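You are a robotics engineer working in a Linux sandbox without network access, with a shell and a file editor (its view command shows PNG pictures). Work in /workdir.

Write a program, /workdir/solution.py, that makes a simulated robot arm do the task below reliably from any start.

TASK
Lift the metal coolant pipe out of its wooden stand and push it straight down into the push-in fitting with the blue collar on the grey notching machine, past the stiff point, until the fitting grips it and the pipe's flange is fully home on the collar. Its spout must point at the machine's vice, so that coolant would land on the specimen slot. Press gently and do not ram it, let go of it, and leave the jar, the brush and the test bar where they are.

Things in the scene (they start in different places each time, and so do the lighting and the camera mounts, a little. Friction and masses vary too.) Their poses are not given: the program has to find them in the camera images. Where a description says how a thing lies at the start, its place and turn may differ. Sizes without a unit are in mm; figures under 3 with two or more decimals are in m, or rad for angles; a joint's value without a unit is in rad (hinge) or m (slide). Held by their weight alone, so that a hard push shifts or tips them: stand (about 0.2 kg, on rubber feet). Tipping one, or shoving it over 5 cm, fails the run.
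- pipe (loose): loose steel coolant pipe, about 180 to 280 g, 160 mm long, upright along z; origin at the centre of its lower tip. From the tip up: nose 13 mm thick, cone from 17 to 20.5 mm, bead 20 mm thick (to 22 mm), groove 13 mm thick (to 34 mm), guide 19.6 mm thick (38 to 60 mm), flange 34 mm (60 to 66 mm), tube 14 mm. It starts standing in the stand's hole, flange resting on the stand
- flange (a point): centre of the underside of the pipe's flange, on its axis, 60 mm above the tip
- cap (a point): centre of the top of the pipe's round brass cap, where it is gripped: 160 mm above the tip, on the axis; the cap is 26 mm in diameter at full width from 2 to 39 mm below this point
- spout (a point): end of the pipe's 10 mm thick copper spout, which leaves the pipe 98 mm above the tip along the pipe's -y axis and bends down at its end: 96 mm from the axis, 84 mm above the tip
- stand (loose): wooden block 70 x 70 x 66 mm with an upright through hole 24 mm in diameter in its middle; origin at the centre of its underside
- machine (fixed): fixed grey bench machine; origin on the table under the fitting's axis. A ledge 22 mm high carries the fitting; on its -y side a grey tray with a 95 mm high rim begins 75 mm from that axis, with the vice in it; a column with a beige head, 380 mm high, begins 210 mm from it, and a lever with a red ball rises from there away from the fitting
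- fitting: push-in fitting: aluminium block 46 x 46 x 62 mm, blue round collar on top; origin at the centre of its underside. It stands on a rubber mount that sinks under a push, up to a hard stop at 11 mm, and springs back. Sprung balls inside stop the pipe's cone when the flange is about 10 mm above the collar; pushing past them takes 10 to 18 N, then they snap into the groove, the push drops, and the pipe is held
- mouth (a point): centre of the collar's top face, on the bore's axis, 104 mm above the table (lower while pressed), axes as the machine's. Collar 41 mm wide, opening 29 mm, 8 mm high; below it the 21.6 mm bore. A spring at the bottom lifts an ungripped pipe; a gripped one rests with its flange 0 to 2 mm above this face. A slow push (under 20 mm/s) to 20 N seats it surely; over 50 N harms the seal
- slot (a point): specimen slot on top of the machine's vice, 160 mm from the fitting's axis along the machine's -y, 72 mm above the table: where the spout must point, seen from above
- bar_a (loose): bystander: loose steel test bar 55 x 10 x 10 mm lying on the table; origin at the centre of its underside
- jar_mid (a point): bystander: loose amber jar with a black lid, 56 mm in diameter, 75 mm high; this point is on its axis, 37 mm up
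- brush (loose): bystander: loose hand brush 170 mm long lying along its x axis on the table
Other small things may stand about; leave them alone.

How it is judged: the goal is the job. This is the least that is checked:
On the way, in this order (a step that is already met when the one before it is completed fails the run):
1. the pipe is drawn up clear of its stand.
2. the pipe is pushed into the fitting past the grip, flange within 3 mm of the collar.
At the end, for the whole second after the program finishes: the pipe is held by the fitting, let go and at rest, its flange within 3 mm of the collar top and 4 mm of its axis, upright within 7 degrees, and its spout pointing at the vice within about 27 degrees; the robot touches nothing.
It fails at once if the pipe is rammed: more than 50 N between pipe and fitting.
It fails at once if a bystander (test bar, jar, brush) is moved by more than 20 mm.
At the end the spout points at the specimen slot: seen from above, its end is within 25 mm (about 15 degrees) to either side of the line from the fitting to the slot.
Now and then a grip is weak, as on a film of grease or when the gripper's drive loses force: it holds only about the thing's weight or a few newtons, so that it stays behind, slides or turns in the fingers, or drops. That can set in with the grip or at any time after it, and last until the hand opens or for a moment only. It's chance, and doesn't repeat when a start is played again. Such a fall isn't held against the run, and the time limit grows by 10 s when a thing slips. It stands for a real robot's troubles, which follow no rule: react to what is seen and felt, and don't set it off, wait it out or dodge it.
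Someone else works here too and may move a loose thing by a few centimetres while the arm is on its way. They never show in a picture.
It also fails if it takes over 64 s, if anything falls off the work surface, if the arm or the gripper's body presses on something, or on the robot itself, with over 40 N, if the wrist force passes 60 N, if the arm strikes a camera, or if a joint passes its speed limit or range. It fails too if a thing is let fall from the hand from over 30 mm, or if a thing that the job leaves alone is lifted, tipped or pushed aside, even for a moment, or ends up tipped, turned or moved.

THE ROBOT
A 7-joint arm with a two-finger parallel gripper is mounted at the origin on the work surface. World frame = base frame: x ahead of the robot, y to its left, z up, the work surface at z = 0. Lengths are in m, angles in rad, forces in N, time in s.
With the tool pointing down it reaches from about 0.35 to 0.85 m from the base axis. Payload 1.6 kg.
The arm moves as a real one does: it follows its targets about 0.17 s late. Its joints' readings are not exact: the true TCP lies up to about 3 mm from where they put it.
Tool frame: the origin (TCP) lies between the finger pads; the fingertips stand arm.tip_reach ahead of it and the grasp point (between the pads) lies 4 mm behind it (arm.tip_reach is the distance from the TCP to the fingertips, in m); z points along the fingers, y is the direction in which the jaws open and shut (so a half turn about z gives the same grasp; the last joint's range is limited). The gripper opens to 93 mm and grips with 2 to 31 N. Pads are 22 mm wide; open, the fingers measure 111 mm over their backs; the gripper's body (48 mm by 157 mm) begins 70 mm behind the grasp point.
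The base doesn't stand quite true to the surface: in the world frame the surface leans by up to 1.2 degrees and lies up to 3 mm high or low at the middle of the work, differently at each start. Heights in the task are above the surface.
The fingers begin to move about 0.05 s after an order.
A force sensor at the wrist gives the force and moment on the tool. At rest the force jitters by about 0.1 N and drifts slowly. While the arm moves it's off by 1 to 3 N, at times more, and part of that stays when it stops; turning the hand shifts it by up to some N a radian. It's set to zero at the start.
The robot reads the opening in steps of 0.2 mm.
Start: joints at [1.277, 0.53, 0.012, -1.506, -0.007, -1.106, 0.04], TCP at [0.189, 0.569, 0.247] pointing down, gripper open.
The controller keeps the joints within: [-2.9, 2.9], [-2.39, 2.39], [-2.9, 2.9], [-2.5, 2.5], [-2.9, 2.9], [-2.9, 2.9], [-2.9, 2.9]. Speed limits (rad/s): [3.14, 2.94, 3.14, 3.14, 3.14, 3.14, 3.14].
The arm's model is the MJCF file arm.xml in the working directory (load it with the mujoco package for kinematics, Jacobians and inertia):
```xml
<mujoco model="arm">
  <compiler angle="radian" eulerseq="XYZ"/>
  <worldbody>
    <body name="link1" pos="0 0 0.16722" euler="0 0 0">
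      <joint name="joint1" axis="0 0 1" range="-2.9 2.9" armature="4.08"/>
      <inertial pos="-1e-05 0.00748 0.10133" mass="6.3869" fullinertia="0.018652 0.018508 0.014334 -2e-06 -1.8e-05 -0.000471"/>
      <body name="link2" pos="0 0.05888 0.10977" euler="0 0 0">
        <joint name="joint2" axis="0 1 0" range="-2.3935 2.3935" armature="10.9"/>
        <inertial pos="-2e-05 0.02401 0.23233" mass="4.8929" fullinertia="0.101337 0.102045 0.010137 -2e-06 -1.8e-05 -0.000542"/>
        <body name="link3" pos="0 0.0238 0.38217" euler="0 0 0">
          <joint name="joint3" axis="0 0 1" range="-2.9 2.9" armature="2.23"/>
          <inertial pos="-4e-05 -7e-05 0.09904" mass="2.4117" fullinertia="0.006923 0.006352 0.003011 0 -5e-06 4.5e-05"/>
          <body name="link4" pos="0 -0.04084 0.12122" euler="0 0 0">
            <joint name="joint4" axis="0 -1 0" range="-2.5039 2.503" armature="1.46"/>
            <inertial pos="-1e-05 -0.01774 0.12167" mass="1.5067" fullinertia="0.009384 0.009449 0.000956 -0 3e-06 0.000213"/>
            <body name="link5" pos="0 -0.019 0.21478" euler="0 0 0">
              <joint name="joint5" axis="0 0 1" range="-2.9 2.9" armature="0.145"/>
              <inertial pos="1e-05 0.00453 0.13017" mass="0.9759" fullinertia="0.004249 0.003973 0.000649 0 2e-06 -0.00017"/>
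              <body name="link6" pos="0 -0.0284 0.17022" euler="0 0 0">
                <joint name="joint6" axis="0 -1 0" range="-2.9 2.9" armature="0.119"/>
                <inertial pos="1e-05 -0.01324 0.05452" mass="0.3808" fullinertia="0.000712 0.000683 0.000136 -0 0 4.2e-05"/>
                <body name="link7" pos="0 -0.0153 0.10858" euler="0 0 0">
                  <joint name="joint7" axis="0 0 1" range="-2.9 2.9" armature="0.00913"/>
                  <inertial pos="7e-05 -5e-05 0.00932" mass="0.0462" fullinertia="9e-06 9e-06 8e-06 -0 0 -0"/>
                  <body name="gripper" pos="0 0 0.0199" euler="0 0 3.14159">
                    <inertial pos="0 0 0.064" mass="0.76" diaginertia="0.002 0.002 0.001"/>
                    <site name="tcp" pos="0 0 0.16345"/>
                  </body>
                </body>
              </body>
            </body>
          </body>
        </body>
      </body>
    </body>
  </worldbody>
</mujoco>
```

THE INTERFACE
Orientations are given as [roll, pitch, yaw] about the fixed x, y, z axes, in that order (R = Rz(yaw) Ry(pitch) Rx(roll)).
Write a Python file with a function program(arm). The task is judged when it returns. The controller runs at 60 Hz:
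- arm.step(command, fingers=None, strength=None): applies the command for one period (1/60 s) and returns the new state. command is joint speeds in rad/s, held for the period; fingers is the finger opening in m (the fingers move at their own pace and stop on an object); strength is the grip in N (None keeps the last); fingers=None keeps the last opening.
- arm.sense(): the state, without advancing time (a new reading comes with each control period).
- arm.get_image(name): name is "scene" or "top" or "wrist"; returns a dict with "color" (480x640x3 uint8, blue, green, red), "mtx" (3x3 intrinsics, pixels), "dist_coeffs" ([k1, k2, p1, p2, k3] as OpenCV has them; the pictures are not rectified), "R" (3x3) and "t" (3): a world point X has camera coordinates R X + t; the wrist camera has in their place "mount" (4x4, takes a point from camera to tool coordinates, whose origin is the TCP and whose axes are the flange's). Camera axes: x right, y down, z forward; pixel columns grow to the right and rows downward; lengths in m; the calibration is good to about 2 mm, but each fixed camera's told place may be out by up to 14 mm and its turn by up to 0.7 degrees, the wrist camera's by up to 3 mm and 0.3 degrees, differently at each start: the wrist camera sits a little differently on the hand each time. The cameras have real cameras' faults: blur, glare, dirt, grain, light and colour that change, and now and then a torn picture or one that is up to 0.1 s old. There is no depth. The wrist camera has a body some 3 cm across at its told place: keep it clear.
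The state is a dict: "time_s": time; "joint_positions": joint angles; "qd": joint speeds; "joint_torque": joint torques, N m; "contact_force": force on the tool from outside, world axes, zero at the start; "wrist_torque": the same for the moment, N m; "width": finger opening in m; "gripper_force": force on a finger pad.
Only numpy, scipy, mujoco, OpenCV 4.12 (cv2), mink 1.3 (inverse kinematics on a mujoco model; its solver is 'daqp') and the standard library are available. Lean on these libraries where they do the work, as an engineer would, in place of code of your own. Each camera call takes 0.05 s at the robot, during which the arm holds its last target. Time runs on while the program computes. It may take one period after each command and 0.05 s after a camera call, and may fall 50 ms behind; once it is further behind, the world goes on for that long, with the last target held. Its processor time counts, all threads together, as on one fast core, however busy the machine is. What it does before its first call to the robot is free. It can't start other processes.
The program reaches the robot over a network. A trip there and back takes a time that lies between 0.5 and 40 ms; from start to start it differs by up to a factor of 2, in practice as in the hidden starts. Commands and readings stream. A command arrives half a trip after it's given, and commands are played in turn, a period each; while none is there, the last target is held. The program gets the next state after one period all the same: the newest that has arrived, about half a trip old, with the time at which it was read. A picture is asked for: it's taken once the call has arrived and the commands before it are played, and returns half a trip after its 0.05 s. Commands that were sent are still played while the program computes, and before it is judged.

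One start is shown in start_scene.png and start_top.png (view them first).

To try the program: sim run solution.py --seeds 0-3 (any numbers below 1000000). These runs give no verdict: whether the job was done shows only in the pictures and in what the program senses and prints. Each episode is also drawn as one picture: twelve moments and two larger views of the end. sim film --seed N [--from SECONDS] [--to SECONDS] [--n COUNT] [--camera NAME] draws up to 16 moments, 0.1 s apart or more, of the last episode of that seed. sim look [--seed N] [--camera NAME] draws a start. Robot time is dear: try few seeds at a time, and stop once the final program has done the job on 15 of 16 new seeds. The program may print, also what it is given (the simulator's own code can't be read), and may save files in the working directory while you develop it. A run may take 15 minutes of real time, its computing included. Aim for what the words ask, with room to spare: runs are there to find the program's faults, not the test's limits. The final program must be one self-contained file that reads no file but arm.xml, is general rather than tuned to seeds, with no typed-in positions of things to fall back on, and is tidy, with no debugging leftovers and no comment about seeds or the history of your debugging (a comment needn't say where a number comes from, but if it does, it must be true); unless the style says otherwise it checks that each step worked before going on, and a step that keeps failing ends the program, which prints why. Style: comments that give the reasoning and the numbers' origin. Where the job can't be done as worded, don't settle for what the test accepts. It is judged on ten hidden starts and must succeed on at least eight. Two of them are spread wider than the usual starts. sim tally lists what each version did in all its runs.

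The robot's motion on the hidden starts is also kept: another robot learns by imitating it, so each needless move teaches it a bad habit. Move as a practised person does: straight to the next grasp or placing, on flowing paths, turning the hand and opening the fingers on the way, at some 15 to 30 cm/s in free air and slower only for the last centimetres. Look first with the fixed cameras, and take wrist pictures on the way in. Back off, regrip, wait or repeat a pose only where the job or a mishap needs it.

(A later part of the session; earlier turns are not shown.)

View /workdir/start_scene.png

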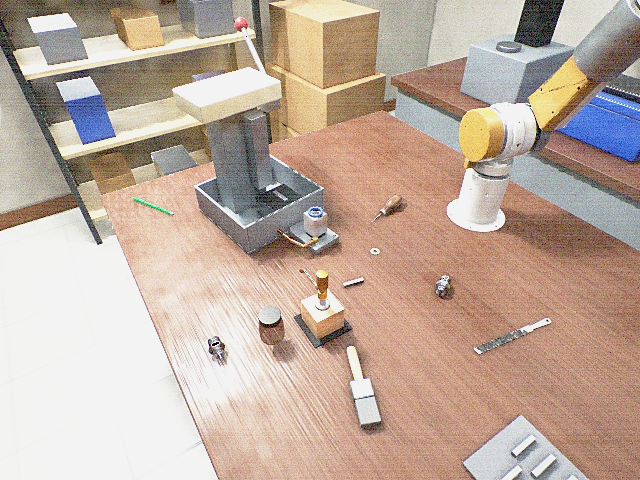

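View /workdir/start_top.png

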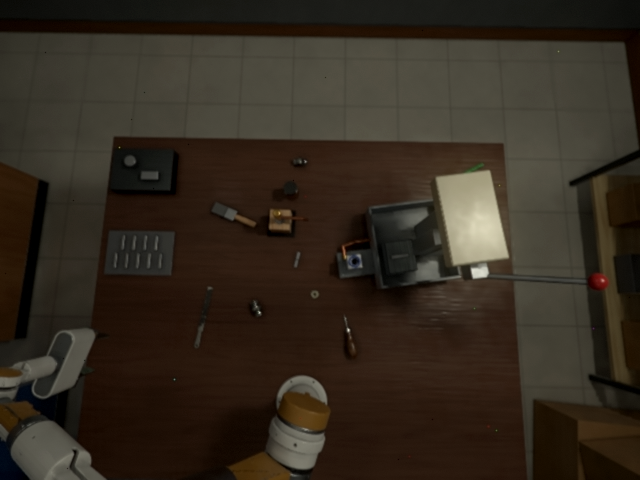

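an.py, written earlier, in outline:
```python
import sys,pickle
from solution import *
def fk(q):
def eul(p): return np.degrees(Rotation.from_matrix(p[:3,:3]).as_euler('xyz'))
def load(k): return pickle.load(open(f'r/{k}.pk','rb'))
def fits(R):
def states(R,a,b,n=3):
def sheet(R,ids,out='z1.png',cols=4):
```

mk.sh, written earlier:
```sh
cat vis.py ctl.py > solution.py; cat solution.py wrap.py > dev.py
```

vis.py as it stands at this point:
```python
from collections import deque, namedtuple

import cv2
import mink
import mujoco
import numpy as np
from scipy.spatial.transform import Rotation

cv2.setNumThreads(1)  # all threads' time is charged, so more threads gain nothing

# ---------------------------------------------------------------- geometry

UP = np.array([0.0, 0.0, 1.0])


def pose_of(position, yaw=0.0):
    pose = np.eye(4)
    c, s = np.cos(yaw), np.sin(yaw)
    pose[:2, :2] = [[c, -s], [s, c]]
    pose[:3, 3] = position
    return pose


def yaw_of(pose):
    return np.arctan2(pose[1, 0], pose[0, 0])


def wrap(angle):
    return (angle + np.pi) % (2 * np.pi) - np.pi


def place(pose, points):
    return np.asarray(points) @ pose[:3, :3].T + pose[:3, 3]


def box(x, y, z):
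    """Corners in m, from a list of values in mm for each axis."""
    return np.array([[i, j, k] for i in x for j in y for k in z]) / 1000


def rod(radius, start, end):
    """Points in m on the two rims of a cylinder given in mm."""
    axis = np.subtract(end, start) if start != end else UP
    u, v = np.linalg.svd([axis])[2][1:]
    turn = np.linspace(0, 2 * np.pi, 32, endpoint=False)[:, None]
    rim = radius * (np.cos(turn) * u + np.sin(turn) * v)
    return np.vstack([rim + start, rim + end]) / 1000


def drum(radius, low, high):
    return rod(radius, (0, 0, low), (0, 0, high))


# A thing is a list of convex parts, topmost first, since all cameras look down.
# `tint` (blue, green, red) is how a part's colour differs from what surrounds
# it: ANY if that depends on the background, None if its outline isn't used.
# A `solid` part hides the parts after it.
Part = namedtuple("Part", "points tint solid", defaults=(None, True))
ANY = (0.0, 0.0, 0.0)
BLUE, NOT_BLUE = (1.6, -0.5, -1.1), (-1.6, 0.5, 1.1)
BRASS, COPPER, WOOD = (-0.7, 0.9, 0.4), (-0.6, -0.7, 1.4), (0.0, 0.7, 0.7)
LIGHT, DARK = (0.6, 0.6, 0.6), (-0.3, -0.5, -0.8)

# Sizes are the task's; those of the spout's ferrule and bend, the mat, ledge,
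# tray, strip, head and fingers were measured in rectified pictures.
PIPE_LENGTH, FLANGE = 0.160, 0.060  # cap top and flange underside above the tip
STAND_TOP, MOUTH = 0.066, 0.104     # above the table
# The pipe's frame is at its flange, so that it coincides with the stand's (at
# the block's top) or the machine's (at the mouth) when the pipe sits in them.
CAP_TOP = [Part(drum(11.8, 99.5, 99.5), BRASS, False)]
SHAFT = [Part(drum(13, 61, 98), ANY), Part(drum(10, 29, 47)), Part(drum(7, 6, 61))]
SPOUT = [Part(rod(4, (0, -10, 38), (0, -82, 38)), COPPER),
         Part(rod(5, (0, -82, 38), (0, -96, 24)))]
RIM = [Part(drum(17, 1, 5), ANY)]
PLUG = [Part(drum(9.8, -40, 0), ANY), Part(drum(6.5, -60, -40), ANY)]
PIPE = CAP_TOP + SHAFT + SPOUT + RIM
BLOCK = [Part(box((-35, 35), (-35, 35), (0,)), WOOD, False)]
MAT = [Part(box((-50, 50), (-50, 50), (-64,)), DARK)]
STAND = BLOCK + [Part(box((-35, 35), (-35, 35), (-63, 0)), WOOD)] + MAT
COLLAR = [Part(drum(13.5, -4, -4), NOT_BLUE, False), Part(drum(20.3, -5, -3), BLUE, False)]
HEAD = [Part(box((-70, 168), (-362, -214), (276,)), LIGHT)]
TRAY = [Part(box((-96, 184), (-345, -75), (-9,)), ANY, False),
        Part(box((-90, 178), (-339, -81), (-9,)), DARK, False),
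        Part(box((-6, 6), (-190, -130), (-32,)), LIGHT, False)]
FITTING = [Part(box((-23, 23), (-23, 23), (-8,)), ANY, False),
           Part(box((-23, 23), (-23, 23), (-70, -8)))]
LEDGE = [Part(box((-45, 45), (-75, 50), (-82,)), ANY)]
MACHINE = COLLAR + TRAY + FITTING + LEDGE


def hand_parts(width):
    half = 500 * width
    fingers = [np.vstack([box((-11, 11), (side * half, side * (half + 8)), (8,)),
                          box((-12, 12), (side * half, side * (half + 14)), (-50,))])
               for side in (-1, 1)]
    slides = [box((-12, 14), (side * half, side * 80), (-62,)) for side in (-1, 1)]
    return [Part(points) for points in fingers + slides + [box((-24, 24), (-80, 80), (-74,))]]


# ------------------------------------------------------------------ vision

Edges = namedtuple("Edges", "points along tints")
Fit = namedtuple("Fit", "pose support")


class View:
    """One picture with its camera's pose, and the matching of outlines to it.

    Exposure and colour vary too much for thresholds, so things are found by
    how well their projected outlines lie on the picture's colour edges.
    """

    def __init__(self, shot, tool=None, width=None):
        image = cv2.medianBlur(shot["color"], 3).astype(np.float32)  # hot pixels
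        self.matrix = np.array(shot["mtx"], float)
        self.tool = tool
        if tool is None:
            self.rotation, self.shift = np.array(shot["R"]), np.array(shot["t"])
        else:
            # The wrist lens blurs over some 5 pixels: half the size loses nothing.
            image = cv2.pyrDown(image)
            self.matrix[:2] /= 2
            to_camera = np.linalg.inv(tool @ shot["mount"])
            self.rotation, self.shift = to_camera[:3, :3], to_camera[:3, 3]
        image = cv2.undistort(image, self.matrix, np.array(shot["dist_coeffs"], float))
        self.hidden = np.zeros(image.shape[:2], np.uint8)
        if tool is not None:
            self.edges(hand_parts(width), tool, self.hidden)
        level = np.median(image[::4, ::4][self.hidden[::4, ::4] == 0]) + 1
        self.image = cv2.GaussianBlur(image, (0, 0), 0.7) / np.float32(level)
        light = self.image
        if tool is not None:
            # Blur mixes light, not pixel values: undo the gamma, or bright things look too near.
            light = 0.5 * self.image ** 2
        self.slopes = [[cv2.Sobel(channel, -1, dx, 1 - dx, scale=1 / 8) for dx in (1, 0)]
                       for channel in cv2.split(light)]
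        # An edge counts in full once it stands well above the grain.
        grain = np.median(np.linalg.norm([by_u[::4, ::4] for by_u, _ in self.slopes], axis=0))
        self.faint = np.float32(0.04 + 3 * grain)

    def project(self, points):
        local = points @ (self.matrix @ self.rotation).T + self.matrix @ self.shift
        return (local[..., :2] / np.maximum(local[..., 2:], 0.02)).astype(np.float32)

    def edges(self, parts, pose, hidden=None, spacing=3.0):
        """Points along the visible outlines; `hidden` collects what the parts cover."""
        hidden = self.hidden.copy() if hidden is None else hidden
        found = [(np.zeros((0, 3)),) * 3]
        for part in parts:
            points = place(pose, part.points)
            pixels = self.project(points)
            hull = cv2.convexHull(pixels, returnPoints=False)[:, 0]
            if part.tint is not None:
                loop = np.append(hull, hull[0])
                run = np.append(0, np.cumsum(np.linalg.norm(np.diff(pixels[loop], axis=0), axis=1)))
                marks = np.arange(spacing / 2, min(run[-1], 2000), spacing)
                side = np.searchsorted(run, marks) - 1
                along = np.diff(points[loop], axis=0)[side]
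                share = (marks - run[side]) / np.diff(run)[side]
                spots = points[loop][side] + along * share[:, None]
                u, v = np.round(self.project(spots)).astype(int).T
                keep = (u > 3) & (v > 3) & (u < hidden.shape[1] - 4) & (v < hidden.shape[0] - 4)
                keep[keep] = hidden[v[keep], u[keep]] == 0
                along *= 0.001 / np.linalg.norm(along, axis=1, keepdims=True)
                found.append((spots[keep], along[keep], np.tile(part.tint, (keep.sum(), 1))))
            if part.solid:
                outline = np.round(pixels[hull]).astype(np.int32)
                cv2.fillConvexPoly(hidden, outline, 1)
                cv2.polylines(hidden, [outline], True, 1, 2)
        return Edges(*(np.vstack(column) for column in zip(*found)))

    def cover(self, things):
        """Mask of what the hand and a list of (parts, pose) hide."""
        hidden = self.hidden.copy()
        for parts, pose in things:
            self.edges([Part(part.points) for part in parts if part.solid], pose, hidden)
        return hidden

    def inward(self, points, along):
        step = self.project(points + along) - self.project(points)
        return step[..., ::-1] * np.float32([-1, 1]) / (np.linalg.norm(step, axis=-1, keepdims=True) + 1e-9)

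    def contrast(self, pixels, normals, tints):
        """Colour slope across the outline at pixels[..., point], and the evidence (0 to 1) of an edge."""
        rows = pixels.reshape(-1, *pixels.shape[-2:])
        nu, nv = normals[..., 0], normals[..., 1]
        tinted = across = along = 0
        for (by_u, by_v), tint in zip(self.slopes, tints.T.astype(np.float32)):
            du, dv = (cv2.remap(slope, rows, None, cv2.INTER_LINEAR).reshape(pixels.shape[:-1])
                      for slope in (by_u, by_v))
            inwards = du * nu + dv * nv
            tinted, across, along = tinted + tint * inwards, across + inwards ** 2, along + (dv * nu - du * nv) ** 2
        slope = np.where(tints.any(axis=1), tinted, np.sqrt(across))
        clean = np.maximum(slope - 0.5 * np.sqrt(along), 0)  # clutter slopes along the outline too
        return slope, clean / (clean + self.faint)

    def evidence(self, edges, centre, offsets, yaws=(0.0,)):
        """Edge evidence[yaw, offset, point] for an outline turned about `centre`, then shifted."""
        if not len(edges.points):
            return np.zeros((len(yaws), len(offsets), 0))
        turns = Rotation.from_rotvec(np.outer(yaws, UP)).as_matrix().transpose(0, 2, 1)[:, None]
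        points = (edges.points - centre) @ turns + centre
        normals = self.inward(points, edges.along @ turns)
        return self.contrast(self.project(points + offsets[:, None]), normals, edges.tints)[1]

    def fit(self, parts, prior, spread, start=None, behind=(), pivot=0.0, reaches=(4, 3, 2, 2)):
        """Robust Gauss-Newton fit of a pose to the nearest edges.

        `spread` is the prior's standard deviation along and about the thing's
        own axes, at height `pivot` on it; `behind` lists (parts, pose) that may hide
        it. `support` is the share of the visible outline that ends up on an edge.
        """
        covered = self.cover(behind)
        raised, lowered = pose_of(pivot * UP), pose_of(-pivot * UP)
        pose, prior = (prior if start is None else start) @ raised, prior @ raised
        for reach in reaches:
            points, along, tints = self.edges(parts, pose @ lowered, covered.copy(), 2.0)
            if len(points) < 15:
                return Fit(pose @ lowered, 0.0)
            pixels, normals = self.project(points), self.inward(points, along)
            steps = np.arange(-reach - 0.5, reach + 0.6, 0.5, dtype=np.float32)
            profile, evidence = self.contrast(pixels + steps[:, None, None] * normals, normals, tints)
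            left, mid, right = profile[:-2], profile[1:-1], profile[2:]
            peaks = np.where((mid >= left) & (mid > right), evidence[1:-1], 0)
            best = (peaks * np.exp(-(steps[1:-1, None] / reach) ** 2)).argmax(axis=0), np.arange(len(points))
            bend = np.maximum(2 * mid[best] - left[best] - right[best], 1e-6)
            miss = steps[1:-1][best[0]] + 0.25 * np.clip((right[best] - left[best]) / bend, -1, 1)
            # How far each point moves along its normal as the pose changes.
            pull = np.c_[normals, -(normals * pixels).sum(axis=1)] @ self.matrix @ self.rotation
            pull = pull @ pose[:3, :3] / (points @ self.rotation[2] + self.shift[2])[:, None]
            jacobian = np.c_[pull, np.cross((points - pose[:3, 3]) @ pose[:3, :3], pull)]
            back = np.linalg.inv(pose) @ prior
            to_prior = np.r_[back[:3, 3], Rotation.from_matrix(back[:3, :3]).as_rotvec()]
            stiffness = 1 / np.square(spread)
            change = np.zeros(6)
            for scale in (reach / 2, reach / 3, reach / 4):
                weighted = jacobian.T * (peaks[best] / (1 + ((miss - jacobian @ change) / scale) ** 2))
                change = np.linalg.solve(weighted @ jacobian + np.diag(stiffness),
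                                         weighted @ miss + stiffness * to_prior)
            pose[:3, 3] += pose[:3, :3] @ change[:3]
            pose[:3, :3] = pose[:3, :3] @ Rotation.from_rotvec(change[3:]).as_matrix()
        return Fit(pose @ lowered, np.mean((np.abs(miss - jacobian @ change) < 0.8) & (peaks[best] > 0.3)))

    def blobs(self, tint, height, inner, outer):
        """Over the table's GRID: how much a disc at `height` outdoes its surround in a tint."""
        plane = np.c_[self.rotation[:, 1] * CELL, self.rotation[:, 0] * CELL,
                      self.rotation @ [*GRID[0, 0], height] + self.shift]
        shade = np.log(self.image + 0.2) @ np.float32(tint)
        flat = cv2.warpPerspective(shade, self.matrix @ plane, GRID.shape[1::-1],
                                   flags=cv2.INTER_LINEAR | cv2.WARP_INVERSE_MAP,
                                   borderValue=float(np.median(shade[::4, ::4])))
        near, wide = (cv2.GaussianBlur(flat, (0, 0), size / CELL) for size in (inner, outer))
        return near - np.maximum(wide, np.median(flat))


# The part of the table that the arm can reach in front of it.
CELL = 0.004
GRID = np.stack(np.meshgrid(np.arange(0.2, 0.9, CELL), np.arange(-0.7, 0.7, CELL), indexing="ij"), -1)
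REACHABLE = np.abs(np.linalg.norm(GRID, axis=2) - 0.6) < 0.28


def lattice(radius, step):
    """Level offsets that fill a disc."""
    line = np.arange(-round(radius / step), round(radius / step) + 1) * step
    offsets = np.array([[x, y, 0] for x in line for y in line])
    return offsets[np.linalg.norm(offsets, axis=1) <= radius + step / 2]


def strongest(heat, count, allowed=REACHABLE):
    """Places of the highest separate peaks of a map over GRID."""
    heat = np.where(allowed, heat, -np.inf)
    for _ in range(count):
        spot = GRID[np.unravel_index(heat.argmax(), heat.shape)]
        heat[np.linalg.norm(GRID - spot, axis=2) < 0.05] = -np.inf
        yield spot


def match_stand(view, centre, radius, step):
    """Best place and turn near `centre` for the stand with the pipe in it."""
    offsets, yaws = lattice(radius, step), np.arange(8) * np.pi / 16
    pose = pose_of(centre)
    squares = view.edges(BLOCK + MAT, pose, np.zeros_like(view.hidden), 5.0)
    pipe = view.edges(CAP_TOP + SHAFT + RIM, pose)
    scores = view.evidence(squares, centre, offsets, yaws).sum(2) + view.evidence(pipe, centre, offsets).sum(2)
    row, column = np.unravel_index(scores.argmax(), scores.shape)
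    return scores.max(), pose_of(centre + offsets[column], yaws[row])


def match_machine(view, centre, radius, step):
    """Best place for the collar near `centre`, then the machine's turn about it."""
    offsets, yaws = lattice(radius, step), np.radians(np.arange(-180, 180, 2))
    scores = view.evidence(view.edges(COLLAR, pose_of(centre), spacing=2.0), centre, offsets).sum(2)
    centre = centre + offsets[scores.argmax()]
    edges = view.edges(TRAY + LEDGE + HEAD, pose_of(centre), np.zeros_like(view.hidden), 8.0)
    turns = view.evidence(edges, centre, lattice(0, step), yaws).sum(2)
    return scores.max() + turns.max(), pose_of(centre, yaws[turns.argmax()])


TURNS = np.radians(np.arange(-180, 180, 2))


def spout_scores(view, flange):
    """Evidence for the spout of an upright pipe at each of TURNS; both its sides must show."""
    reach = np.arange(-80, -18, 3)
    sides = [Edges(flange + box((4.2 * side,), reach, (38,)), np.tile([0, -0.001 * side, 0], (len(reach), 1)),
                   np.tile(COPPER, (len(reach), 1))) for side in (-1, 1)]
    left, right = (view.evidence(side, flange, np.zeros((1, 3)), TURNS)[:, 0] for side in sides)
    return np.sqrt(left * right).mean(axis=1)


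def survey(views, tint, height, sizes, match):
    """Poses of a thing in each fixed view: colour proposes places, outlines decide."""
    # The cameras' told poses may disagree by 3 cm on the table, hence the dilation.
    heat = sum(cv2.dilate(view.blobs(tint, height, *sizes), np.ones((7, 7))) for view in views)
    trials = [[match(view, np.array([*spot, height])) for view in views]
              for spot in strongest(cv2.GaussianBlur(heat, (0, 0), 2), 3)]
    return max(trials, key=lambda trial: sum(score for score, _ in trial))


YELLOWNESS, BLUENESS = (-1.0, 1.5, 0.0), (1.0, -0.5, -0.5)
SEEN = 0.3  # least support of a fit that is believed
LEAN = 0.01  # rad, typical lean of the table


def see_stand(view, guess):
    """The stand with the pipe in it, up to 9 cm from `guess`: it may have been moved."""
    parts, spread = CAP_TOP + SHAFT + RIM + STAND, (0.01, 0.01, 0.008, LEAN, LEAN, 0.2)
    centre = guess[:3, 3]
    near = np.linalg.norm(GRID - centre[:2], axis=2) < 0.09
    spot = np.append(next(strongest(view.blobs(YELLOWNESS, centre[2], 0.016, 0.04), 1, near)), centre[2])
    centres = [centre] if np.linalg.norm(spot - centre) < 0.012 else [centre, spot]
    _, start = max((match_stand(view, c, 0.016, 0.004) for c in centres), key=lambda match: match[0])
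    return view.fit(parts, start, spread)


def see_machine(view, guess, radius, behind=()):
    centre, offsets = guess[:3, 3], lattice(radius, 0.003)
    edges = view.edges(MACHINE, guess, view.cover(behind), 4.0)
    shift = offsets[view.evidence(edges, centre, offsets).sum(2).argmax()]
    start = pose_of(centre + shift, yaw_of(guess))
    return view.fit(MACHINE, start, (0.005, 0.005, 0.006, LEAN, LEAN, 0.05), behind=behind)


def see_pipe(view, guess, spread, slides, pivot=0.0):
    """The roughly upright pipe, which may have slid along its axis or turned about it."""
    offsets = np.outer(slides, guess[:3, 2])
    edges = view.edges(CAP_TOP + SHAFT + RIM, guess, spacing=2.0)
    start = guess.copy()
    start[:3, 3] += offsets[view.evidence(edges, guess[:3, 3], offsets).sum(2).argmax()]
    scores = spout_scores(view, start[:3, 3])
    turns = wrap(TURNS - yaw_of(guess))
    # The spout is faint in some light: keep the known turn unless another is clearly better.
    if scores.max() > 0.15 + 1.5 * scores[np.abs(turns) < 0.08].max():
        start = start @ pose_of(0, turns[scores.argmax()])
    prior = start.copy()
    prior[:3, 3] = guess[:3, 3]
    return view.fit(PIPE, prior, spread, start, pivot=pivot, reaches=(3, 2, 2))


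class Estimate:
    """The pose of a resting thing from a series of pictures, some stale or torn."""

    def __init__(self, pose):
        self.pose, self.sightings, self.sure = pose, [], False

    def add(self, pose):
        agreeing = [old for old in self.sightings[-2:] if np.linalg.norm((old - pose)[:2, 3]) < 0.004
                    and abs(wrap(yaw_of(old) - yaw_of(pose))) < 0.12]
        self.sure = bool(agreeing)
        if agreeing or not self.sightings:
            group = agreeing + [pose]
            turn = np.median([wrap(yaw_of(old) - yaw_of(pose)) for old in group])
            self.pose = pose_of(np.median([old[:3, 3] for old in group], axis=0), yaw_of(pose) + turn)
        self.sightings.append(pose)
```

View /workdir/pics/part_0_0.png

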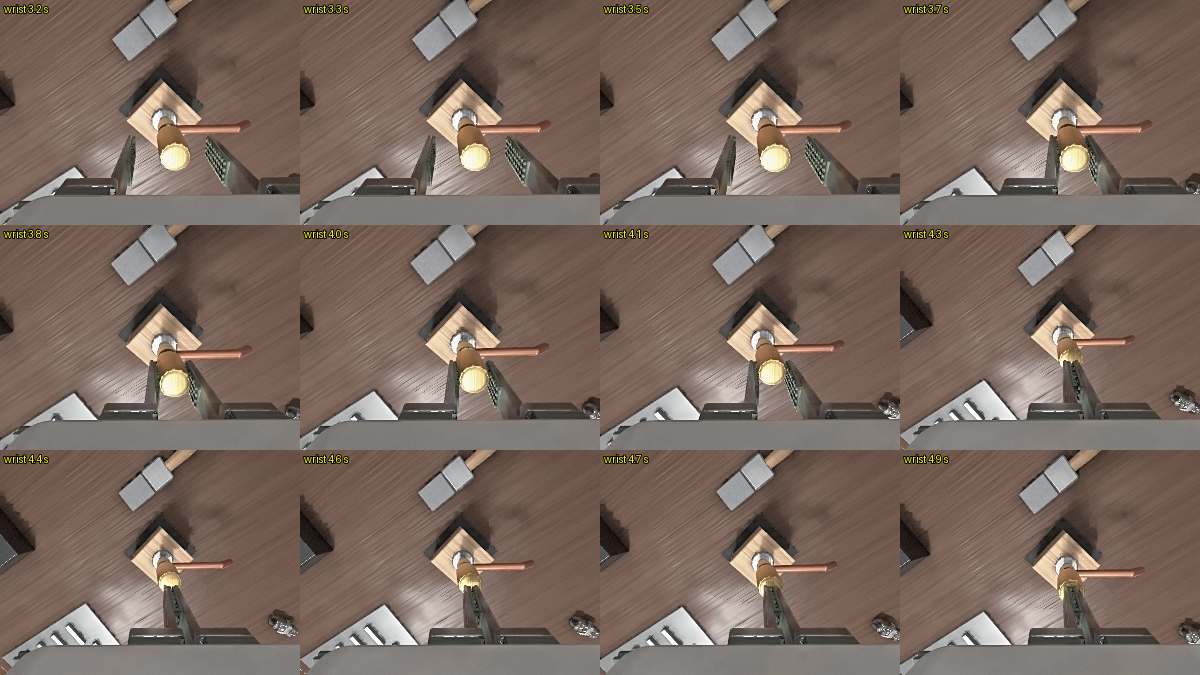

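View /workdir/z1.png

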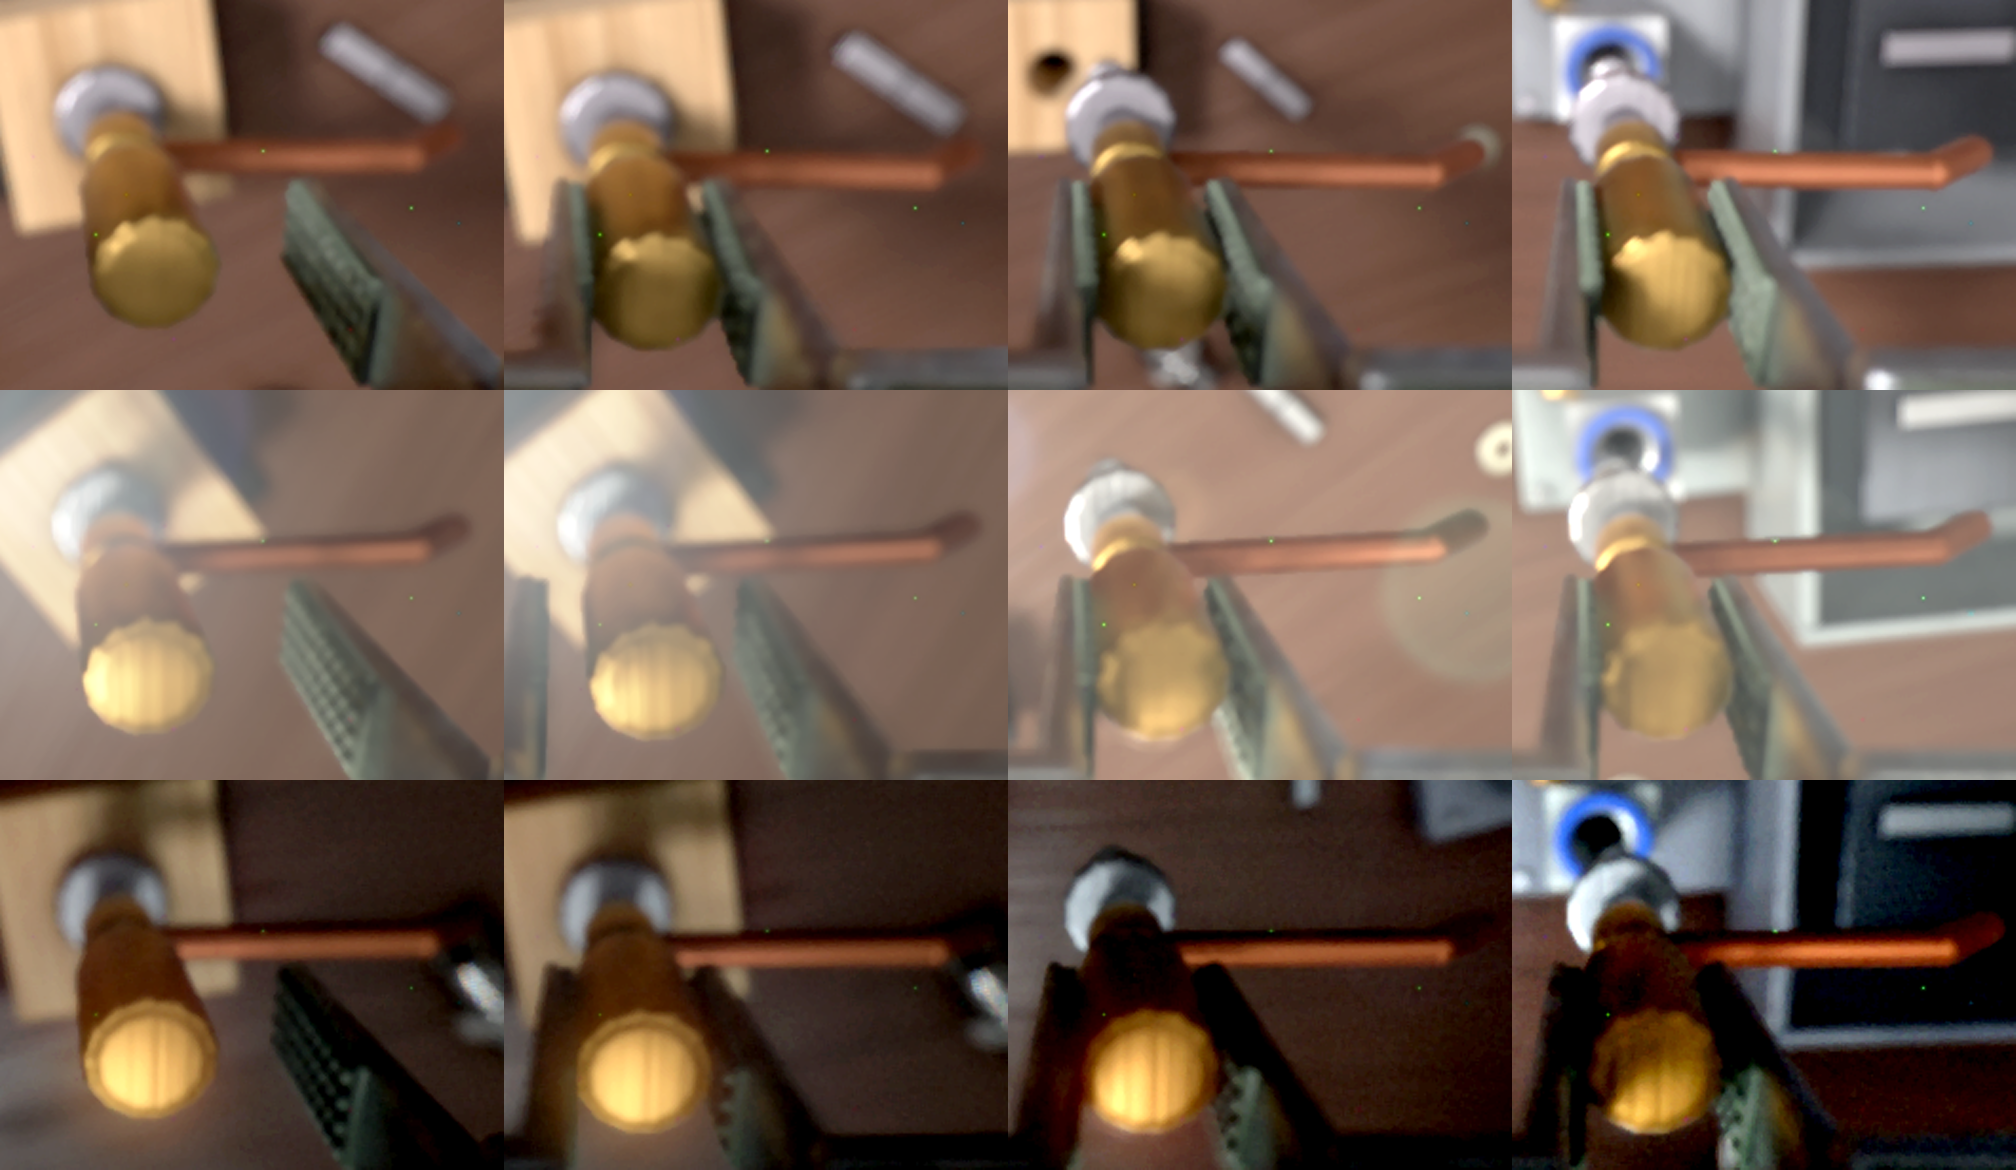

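```bash
cd /workdir; python - <<'E'
s=open('vis.py').read()
def rep(a,b,c=1):
    global s
    assert a in s,a
    s=s.replace(a,b)
rep('''# A `solid` part hides the parts after it.
Part = namedtuple("Part", "points tint solid", defaults=(None, True))''','''# A `solid` part hides the parts after it; nothing hides one that is in `front`.
Part = namedtuple("Part", "points tint solid front", defaults=(None, True, False))''')
rep("CAP_TOP = [Part(drum(11.8, 99.5, 99.5), BRASS, False)]","CAP_TOP = [Part(drum(12.7, 98.3, 98.3), BRASS, False, True)]")
rep("RIM = [Part(drum(17, 1, 5), ANY)]","RIM = [Part(drum(16.7, 3.5, 5.5), ANY)]")
rep('''SPOUT = [Part(rod(4, (0, -10, 38), (0, -82, 38)), COPPER),
         Part(rod(5, (0, -82, 38), (0, -96, 24)))]''','''# Only the spout's lit side shows, which would bias a fit: it gives the turn alone.
SPOUT = [Part(rod(5, (0, -10, 38), (0, -80, 38))), Part(rod(5, (0, -80, 38), (0, -96, 24)))]''')
rep("keep[keep] = hidden[v[keep], u[keep]] == 0","keep[keep] = (hidden[v[keep], u[keep]] == 0) | part.front")
rep('''        light = self.image
        if tool is not None:
            # Blur mixes light, not pixel values: undo the gamma, or bright things look too near.
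            light = 0.5 * self.image ** 2
''','''        light, gain = self.image, 1 / 8
        if tool is not None:
            # Blur mixes light, not pixel values: undo the gamma, or bright things look
            # too near. The gain keeps edges in the shade as telling as the others.
            light = 0.5 * self.image ** 2
            gain = 1 / (8 * cv2.GaussianBlur(cv2.cvtColor(self.image, cv2.COLOR_BGR2GRAY), (0, 0), 7) + 0.8)
''')
rep("cv2.Sobel(channel, -1, dx, 1 - dx, scale=1 / 8)","cv2.Sobel(channel, -1, dx, 1 - dx) * gain")
rep("    def fit(self",'''    def agreement(self, parts, pose):
        """Mean edge evidence along a thing's visible outline."""
        evidence = self.evidence(self.edges(parts, pose, spacing=2.0), pose[:3, 3], np.zeros((1, 3)))
        return evidence.sum() / max(evidence.size, 10)

    def fit(self''')
a=s.index("def see_pipe"); 
s=s[:a]+'''def see_pipe(view, guess, spread, slides=(0.0,), pivot=0.0):
    """The roughly upright pipe, which may have slid along its axis or turned about it.

    The support returned is that of the cap's top, which no other thing mimics.
    """
    offsets = np.outer(slides, guess[:3, 2])
    edges = view.edges(CAP_TOP + RIM, guess, view.cover([(SHAFT, guess)]), 2.0)
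    start = guess.copy()
    start[:3, 3] += offsets[view.evidence(edges, guess[:3, 3], offsets).sum(2).argmax()]
    pose = view.fit(PIPE, guess, spread, start, pivot=pivot, reaches=(4, 3, 2)).pose
    scores = spout_scores(view, pose)
    # The spout is faint in some light: keep near the known turn unless another is clearly better.
    scores = np.where(np.abs(TURNS) < 0.15, scores + 0.1, scores / 1.3) - 0.1 * (TURNS != 0) * (scores < 0.15)
    return Fit(pose @ pose_of(0, TURNS[scores.argmax()]), view.agreement(CAP_TOP, pose))


class Estimate:
    """The pose of a resting thing from a series of pictures, some stale or torn."""

    def __init__(self, pose):
        self.pose, self.sightings, self.sure = pose, [], False

    def add(self, pose, speed):
        """Take a sighting, made at the hand's level speed; it is sure once two agree."""
        slack = 0.003 + 0.02 * speed  # a picture's date is good to some 20 ms
        agreeing = [old for old, old_slack in self.sightings[-2:]
                    if np.linalg.norm((old - pose)[:2, 3]) < max(slack, old_slack)
                    and abs(wrap(yaw_of(old) - yaw_of(pose))) < 0.15]
        self.sure = bool(agreeing)
        if agreeing or not self.sightings:
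            group = agreeing + [pose]
            turn = np.median([wrap(yaw_of(old) - yaw_of(pose)) for old in group])
            self.pose = pose_of(np.median([old[:3, 3] for old in group], axis=0), yaw_of(pose) + turn)
        self.sightings.append((pose, slack))

    def in_doubt(self):
        return len(self.sightings) > 1 and not self.sure
'''
a=s.index("def spout_scores");b=s.index("def survey(")
s=s[:a]+'''def spout_scores(view, pipe):
    """Evidence for the spout at each of TURNS about the pipe's axis; both its sides must show."""
    count, edges = 20, []
    for side in (-1, 1):
        edges.append(Edges(box((4.2 * side,), np.linspace(-78, -20, count), (38,)),
                           np.tile([0, -0.001 * side, 0], (count, 1)), np.tile(COPPER, (count, 1))))
    local = view.relative_to(pipe)
    left, right = (local.evidence(side, np.zeros(3), np.zeros((1, 3)), TURNS)[:, 0] for side in edges)
    return np.sqrt(left * right).mean(axis=1)


'''+s[b:]
rep("TURNS = np.radians(np.arange(-180, 180, 2))","TURNS = np.radians(np.arange(-180, 180, 2))")
rep("    def project(self",'''    def relative_to(self, pose):
        """The same view, for points given in a thing's own frame."""
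        view = copy(self)
        view.rotation, view.shift = self.rotation @ pose[:3, :3], self.rotation @ pose[:3, 3] + self.shift
        return view

    def project(self''')
rep("from collections import deque, namedtuple\n","from collections import deque, namedtuple\nfrom copy import copy\n")
open('vis.py','w').write(s)
E
sh mk.sh; cat > t4.py <<'E'
from an import *
import time
for k in sys.argv[1:]:
    R=load(k); print(k); V=R['views']; anchor=None
    for f in R['fits']:
        r=V[f['view']]; t=time.process_time(); v=View(r['shot'],r['tool'],r['width']); t1=time.process_time()
        if f['kind']=='stand':
            st=see_stand(v,f['pose']); pf=[g for g in R['fits'] if g['view']==f['view'] and g['kind']=='pipe'][0]
            p=see_pipe(v,pose_of(st.pose[:3,3],yaw_of(pf['pose'])),(0.0015,0.0015,0.0003,0.005,0.005,1e-3)); last=p.pose
            print(f['view'],'stand',st.pose[:3,3]*1000,'%.2f'%st.support,p.pose[:3,3]*1000,eul(p.pose),'%.2f'%p.support,'%.3f %.3f'%(t1-t,time.process_time()-t1))
        elif f['kind']=='pipe' and r['width']<0.035:
            if anchor is None:
                p=see_pipe(v,last,(0.001,0.002,0.0002,0.003,0.005,1e-3)); anchor=np.linalg.inv(v.tool)@p.pose
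            else: p=see_pipe(v,v.tool@anchor,(0.0002,0.0003,0.01,0.002,0.03,1e-3),np.arange(-0.02,0.029,0.002),0.075)
            h=np.linalg.inv(v.tool)@p.pose
            print(f['view'],'held',h[:3,3]*1000,eul(POINT_DOWN@h),'%.2f'%p.support,'%.2f %.2f'%(v.agreement(PIPE,v.tool@anchor),v.agreement(PIPE,p.pose)),'%.3f'%(time.process_time()-t1))
        elif f['kind']=='machine':
            pf=[g for g in R['fits'] if g['view']==f['view'] and g['kind']=='pipe'][0]
            m=see_machine(v,f['pose'],0.009,[(PIPE+PLUG,pf['pose'])]); print(f['view'],'     machine',m.pose[:3,3]*1000,'%.2f'%m.support,'%.3f'%(time.process_time()-t1))
E
OMP_NUM_THREADS=1 python t4.py 90921 28582 42673
```

```text
90921
2 stand [510.4 162.7  65.3] 0.59 [510.6 164.   65.2] [ -0.    0.  -29.7] 0.41 0.014 0.062
3 stand [514.5 157.5  64.3] 0.65 [515.8 157.5  64.3] [ -0.2  -0.1 -32.9] 0.31 0.012 0.060
4 stand [511.4 163.5  66.5] 0.57 [512.4 162.5  66.4] [ -0.1   0.1 -32.2] 0.27 0.009 0.061
5 stand [510.3 163.9  65.5] 0.56 [510.1 163.9  65.5] [  0.1  -0.  -30.6] 0.14 0.010 0.062
6 stand [509.8 164.1  65.2] 0.57 [507.6 164.2  65.2] [  0.3  -0.1 -28.5] 0.28 0.012 0.066
7 held [-1.9 -1.3 75. ] [ 0.2 -0.1  0.2] 0.23 0.42 0.42 0.018
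8 held [-1.3 -1.3 75.1] [ 0.2 -0.5  0.2] 0.23 0.43 0.43 0.016
9 held [-1.6 -1.2 75.1] [ 0.2 -0.3  2.2] 0.25 0.43 0.43 0.015
10 held [-1.5 -1.3 75.4] [ 0.2 -0.4  0.2] 0.25 0.43 0.43 0.016
11 held [-1.5 -1.4 75.6] [ 0.2 -0.5  0.2] 0.26 0.46 0.47 0.019
11      machine [537.4 -29.2 103.9] 0.74 0.020
12 held [-1.5 -1.4 75.5] [ 0.2 -0.4  0.2] 0.26 0.45 0.46 0.019
12      machine [536.7 -28.3 104.1] 0.75 0.019
13 held [-1.3 -1.5 75.7] [ 0.2 -0.6  0.2] 0.27 0.45 0.45 0.016
13      machine [536.2 -28.8 100.5] 0.80 0.017
14 held [-3.1 -1.5 75.3] [0.3 0.8 0.2] 0.28 0.46 0.46 0.017
15 held [-3.3 -1.5 75.2] [0.3 1.  0.2] 0.28 0.46 0.47 0.017
16 held [-3.6 -1.4 75.1] [0.2 1.2 0.2] 0.28 0.44 0.46 0.017
17 held [-3.8 -1.4 74.9] [0.3 1.3 0.2] 0.29 0.44 0.46 0.019
18 held [-3.9 -1.4 75. ] [0.2 1.4 0.2] 0.28 0.43 0.46 0.019
19 held [-3.8 -1.4 75. ] [0.3 1.4 0.2] 0.28 0.44 0.46 0.017
20 held [-3.3 -1.5 75.1] [0.2 0.9 0.2] 0.28 0.45 0.46 0.019
21 held [-3.3 -1.4 75.1] [0.2 0.9 0.2] 0.28 0.45 0.46 0.017
22      machine [537.1 -28.  103.4] 0.79 0.020
23      machine [537.2 -27.7 104.1] 0.75 0.024
28582
2 stand [446.8 316.9  70.3] 0.53 [446.3 318.2  70.2] [ -0.   -0.1 -59.1] 0.62 0.006 0.042
3 stand [448.2 320.7  74.3] 0.78 [447.2 321.   74.3] [  0.1  -0.2 -60.5] 0.58 0.007 0.043
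4 stand [449.  321.7  70.5] 0.50 [449.9 320.   70.4] [ -0.    0.1 -64.4] 0.32 0.006 0.045
5 stand [448.4 322.9  70.1] 0.51 [448.7 320.4  70.1] [  0.1   0.  -64. ] 0.43 0.007 0.047
6 stand [448.6 323.   70.8] 0.53 [447.5 322.7  70.8] [  0.1   0.1 -61.5] 0.47 0.008 0.053
7 held [-2.2  0.9 74.8] [0.  0.2 2.4] 0.40 0.41 0.41 0.012
8 held [-3.5  0.9 74. ] [0.1 1.1 4.4] 0.32 0.39 0.38 0.011
9 held [-3.5  0.8 74.3] [0.1 1.1 2.4] 0.36 0.45 0.46 0.014
10 held [-2.9  0.8 75.2] [0.1 0.7 2.4] 0.38 0.48 0.50 0.014
11 held [-3.   0.7 75.5] [0.1 0.7 2.4] 0.36 0.46 0.48 0.012
12 held [-3.2  0.6 75.6] [0.1 0.9 2.4] 0.32 0.45 0.47 0.014
13 held [-3.1  0.6 75.6] [0.1 0.8 2.4] 0.31 0.44 0.46 0.015
13      machine [603.1 -93.  105. ] 0.68 0.015
14 held [-2.9  0.6 75.6] [0.1 0.6 2.4] 0.28 0.43 0.45 0.012
14      machine [601.2 -92.1 104.2] 0.61 0.018
15 held [-2.7  0.6 75.8] [0.1 0.5 2.4] 0.29 0.38 0.42 0.012
15      machine [600.8 -91.1 104.2] 0.68 0.014
16 held [-4.1  0.7 74.9] [0.1 1.6 2.4] 0.27 0.38 0.41 0.013
17 held [ 0.8  0.8 79.2] [ 0.2 -2.  -1.6] 0.36 0.35 0.43 0.012
18 held [-0.   0.8 79. ] [ 0.1 -1.4 -1.6] 0.36 0.34 0.42 0.012
19 held [-0.3  0.9 78.5] [ 0.1 -1.2 -1.6] 0.35 0.33 0.42 0.012
20 held [-0.7  1.  78.4] [ 0.1 -0.9 -1.6] 0.35 0.35 0.42 0.013
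21 held [-0.6  0.9 77.1] [ 0.1 -1.   0.4] 0.32 0.35 0.40 0.013
22 held [-0.7  1.  77. ] [ 0.1 -0.9  0.4] 0.31 0.35 0.41 0.015
23 held [-1.1  1.  77.3] [ 0.1 -0.7  0.4] 0.34 0.36 0.41 0.016
24      machine [600.6 -91.1 102.6] 0.66 0.014
25      machine [600.6 -91.  102.5] 0.69 0.016
42673
2 stand [403.6 302.1  62.2] 0.53 [402.8 301.6  62.2] [ -0.    0.  -13.9] 0.67 0.008 0.040
3 stand [404.3 306.7  65.1] 0.54 [407.3 307.6  65.1] [  0.    0.1 -17. ] 0.41 0.007 0.039
4 stand [404.3 308.3  64.7] 0.45 [405.1 306.5  64.7] [ -0.    0.1 -18.3] 0.64 0.008 0.044
5 stand [404.1 308.4  63.9] 0.42 [404.6 307.1  63.9] [ -0.1   0.1 -16.8] 0.71 0.009 0.053
6 stand [404.2 308.4  65.1] 0.48 [404.1 308.3  65.1] [ -0.    0.1 -15.2] 0.83 0.007 0.042
7 held [-1.5  1.7 73.9] [-0.1  0.2 -0.4] 0.55 0.56 0.56 0.010
8 held [-2.7  1.6 77.1] [-0.1  1.1 -2.4] 0.59 0.56 0.60 0.015
9 held [-2.5  1.5 78. ] [-0.1  0.9 -2.4] 0.62 0.57 0.64 0.015
10 held [-3.8  1.4 75.9] [-0.1  1.9 -0.4] 0.57 0.53 0.58 0.016
11 held [-1.8  1.4 74. ] [-0.1  0.4 -0.4] 0.51 0.50 0.52 0.015
12 held [-2.1  1.4 72.9] [-0.1  0.7  1.6] 0.41 0.45 0.45 0.015
12      machine [454.6 -26.1 103.7] 0.80 0.017
13 held [-2.5  1.3 74.9] [-0.1  0.9 -0.4] 0.30 0.38 0.42 0.015
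13      machine [454.  -36.7 103.8] 0.77 0.017
14 held [-2.6  1.3 75.2] [-0.1  1.  -0.4] 0.30 0.37 0.43 0.015
14      machine [452.9 -22.  105. ] 0.75 0.017
15 held [-2.2  1.4 75.2] [-0.1  0.8 -0.4] 0.29 0.37 0.42 0.015
15      machine [453.1 -21.9 105.6] 0.76 0.018
16 held [-2.4  1.3 75.2] [-0.1  0.9 -0.4] 0.30 0.36 0.42 0.015
16      machine [452.7 -21.5 104.9] 0.76 0.018
17 held [-2.7  1.1 75.3] [-0.1  1.1 -0.4] 0.32 0.35 0.41 0.014
18 held [-2.9  1.1 75.7] [-0.1  1.2 -0.4] 0.32 0.34 0.41 0.015
19 held [-2.7  1.2 75.2] [-0.1  1.1 -0.4] 0.29 0.35 0.38 0.015
20 held [-2.7  1.3 75.2] [-0.1  1.1 -0.4] 0.28 0.34 0.37 0.016
21 held [-2.9  1.3 75. ] [-0.1  1.3 -0.4] 0.29 0.35 0.37 0.015
22 held [-2.9  1.3 74.8] [-0.1  1.3 -0.4] 0.27 0.36 0.37 0.016
23 held [-2.9  1.3 75.1] [-0.1  1.2 -0.4] 0.28 0.34 0.36 0.014
24 held [-2.7  1.4 74.3] [-0.1  1.1 -0.4] 0.26 0.36 0.34 0.015
25 held [-2.6  1.4 74.2] [-0.1  1.1 -0.4] 0.26 0.37 0.34 0.015
26      machine [453.3 -22.  104.2] 0.71 0.017
27      machine [453.2 -21.8 106. ] 0.72 0.017
```

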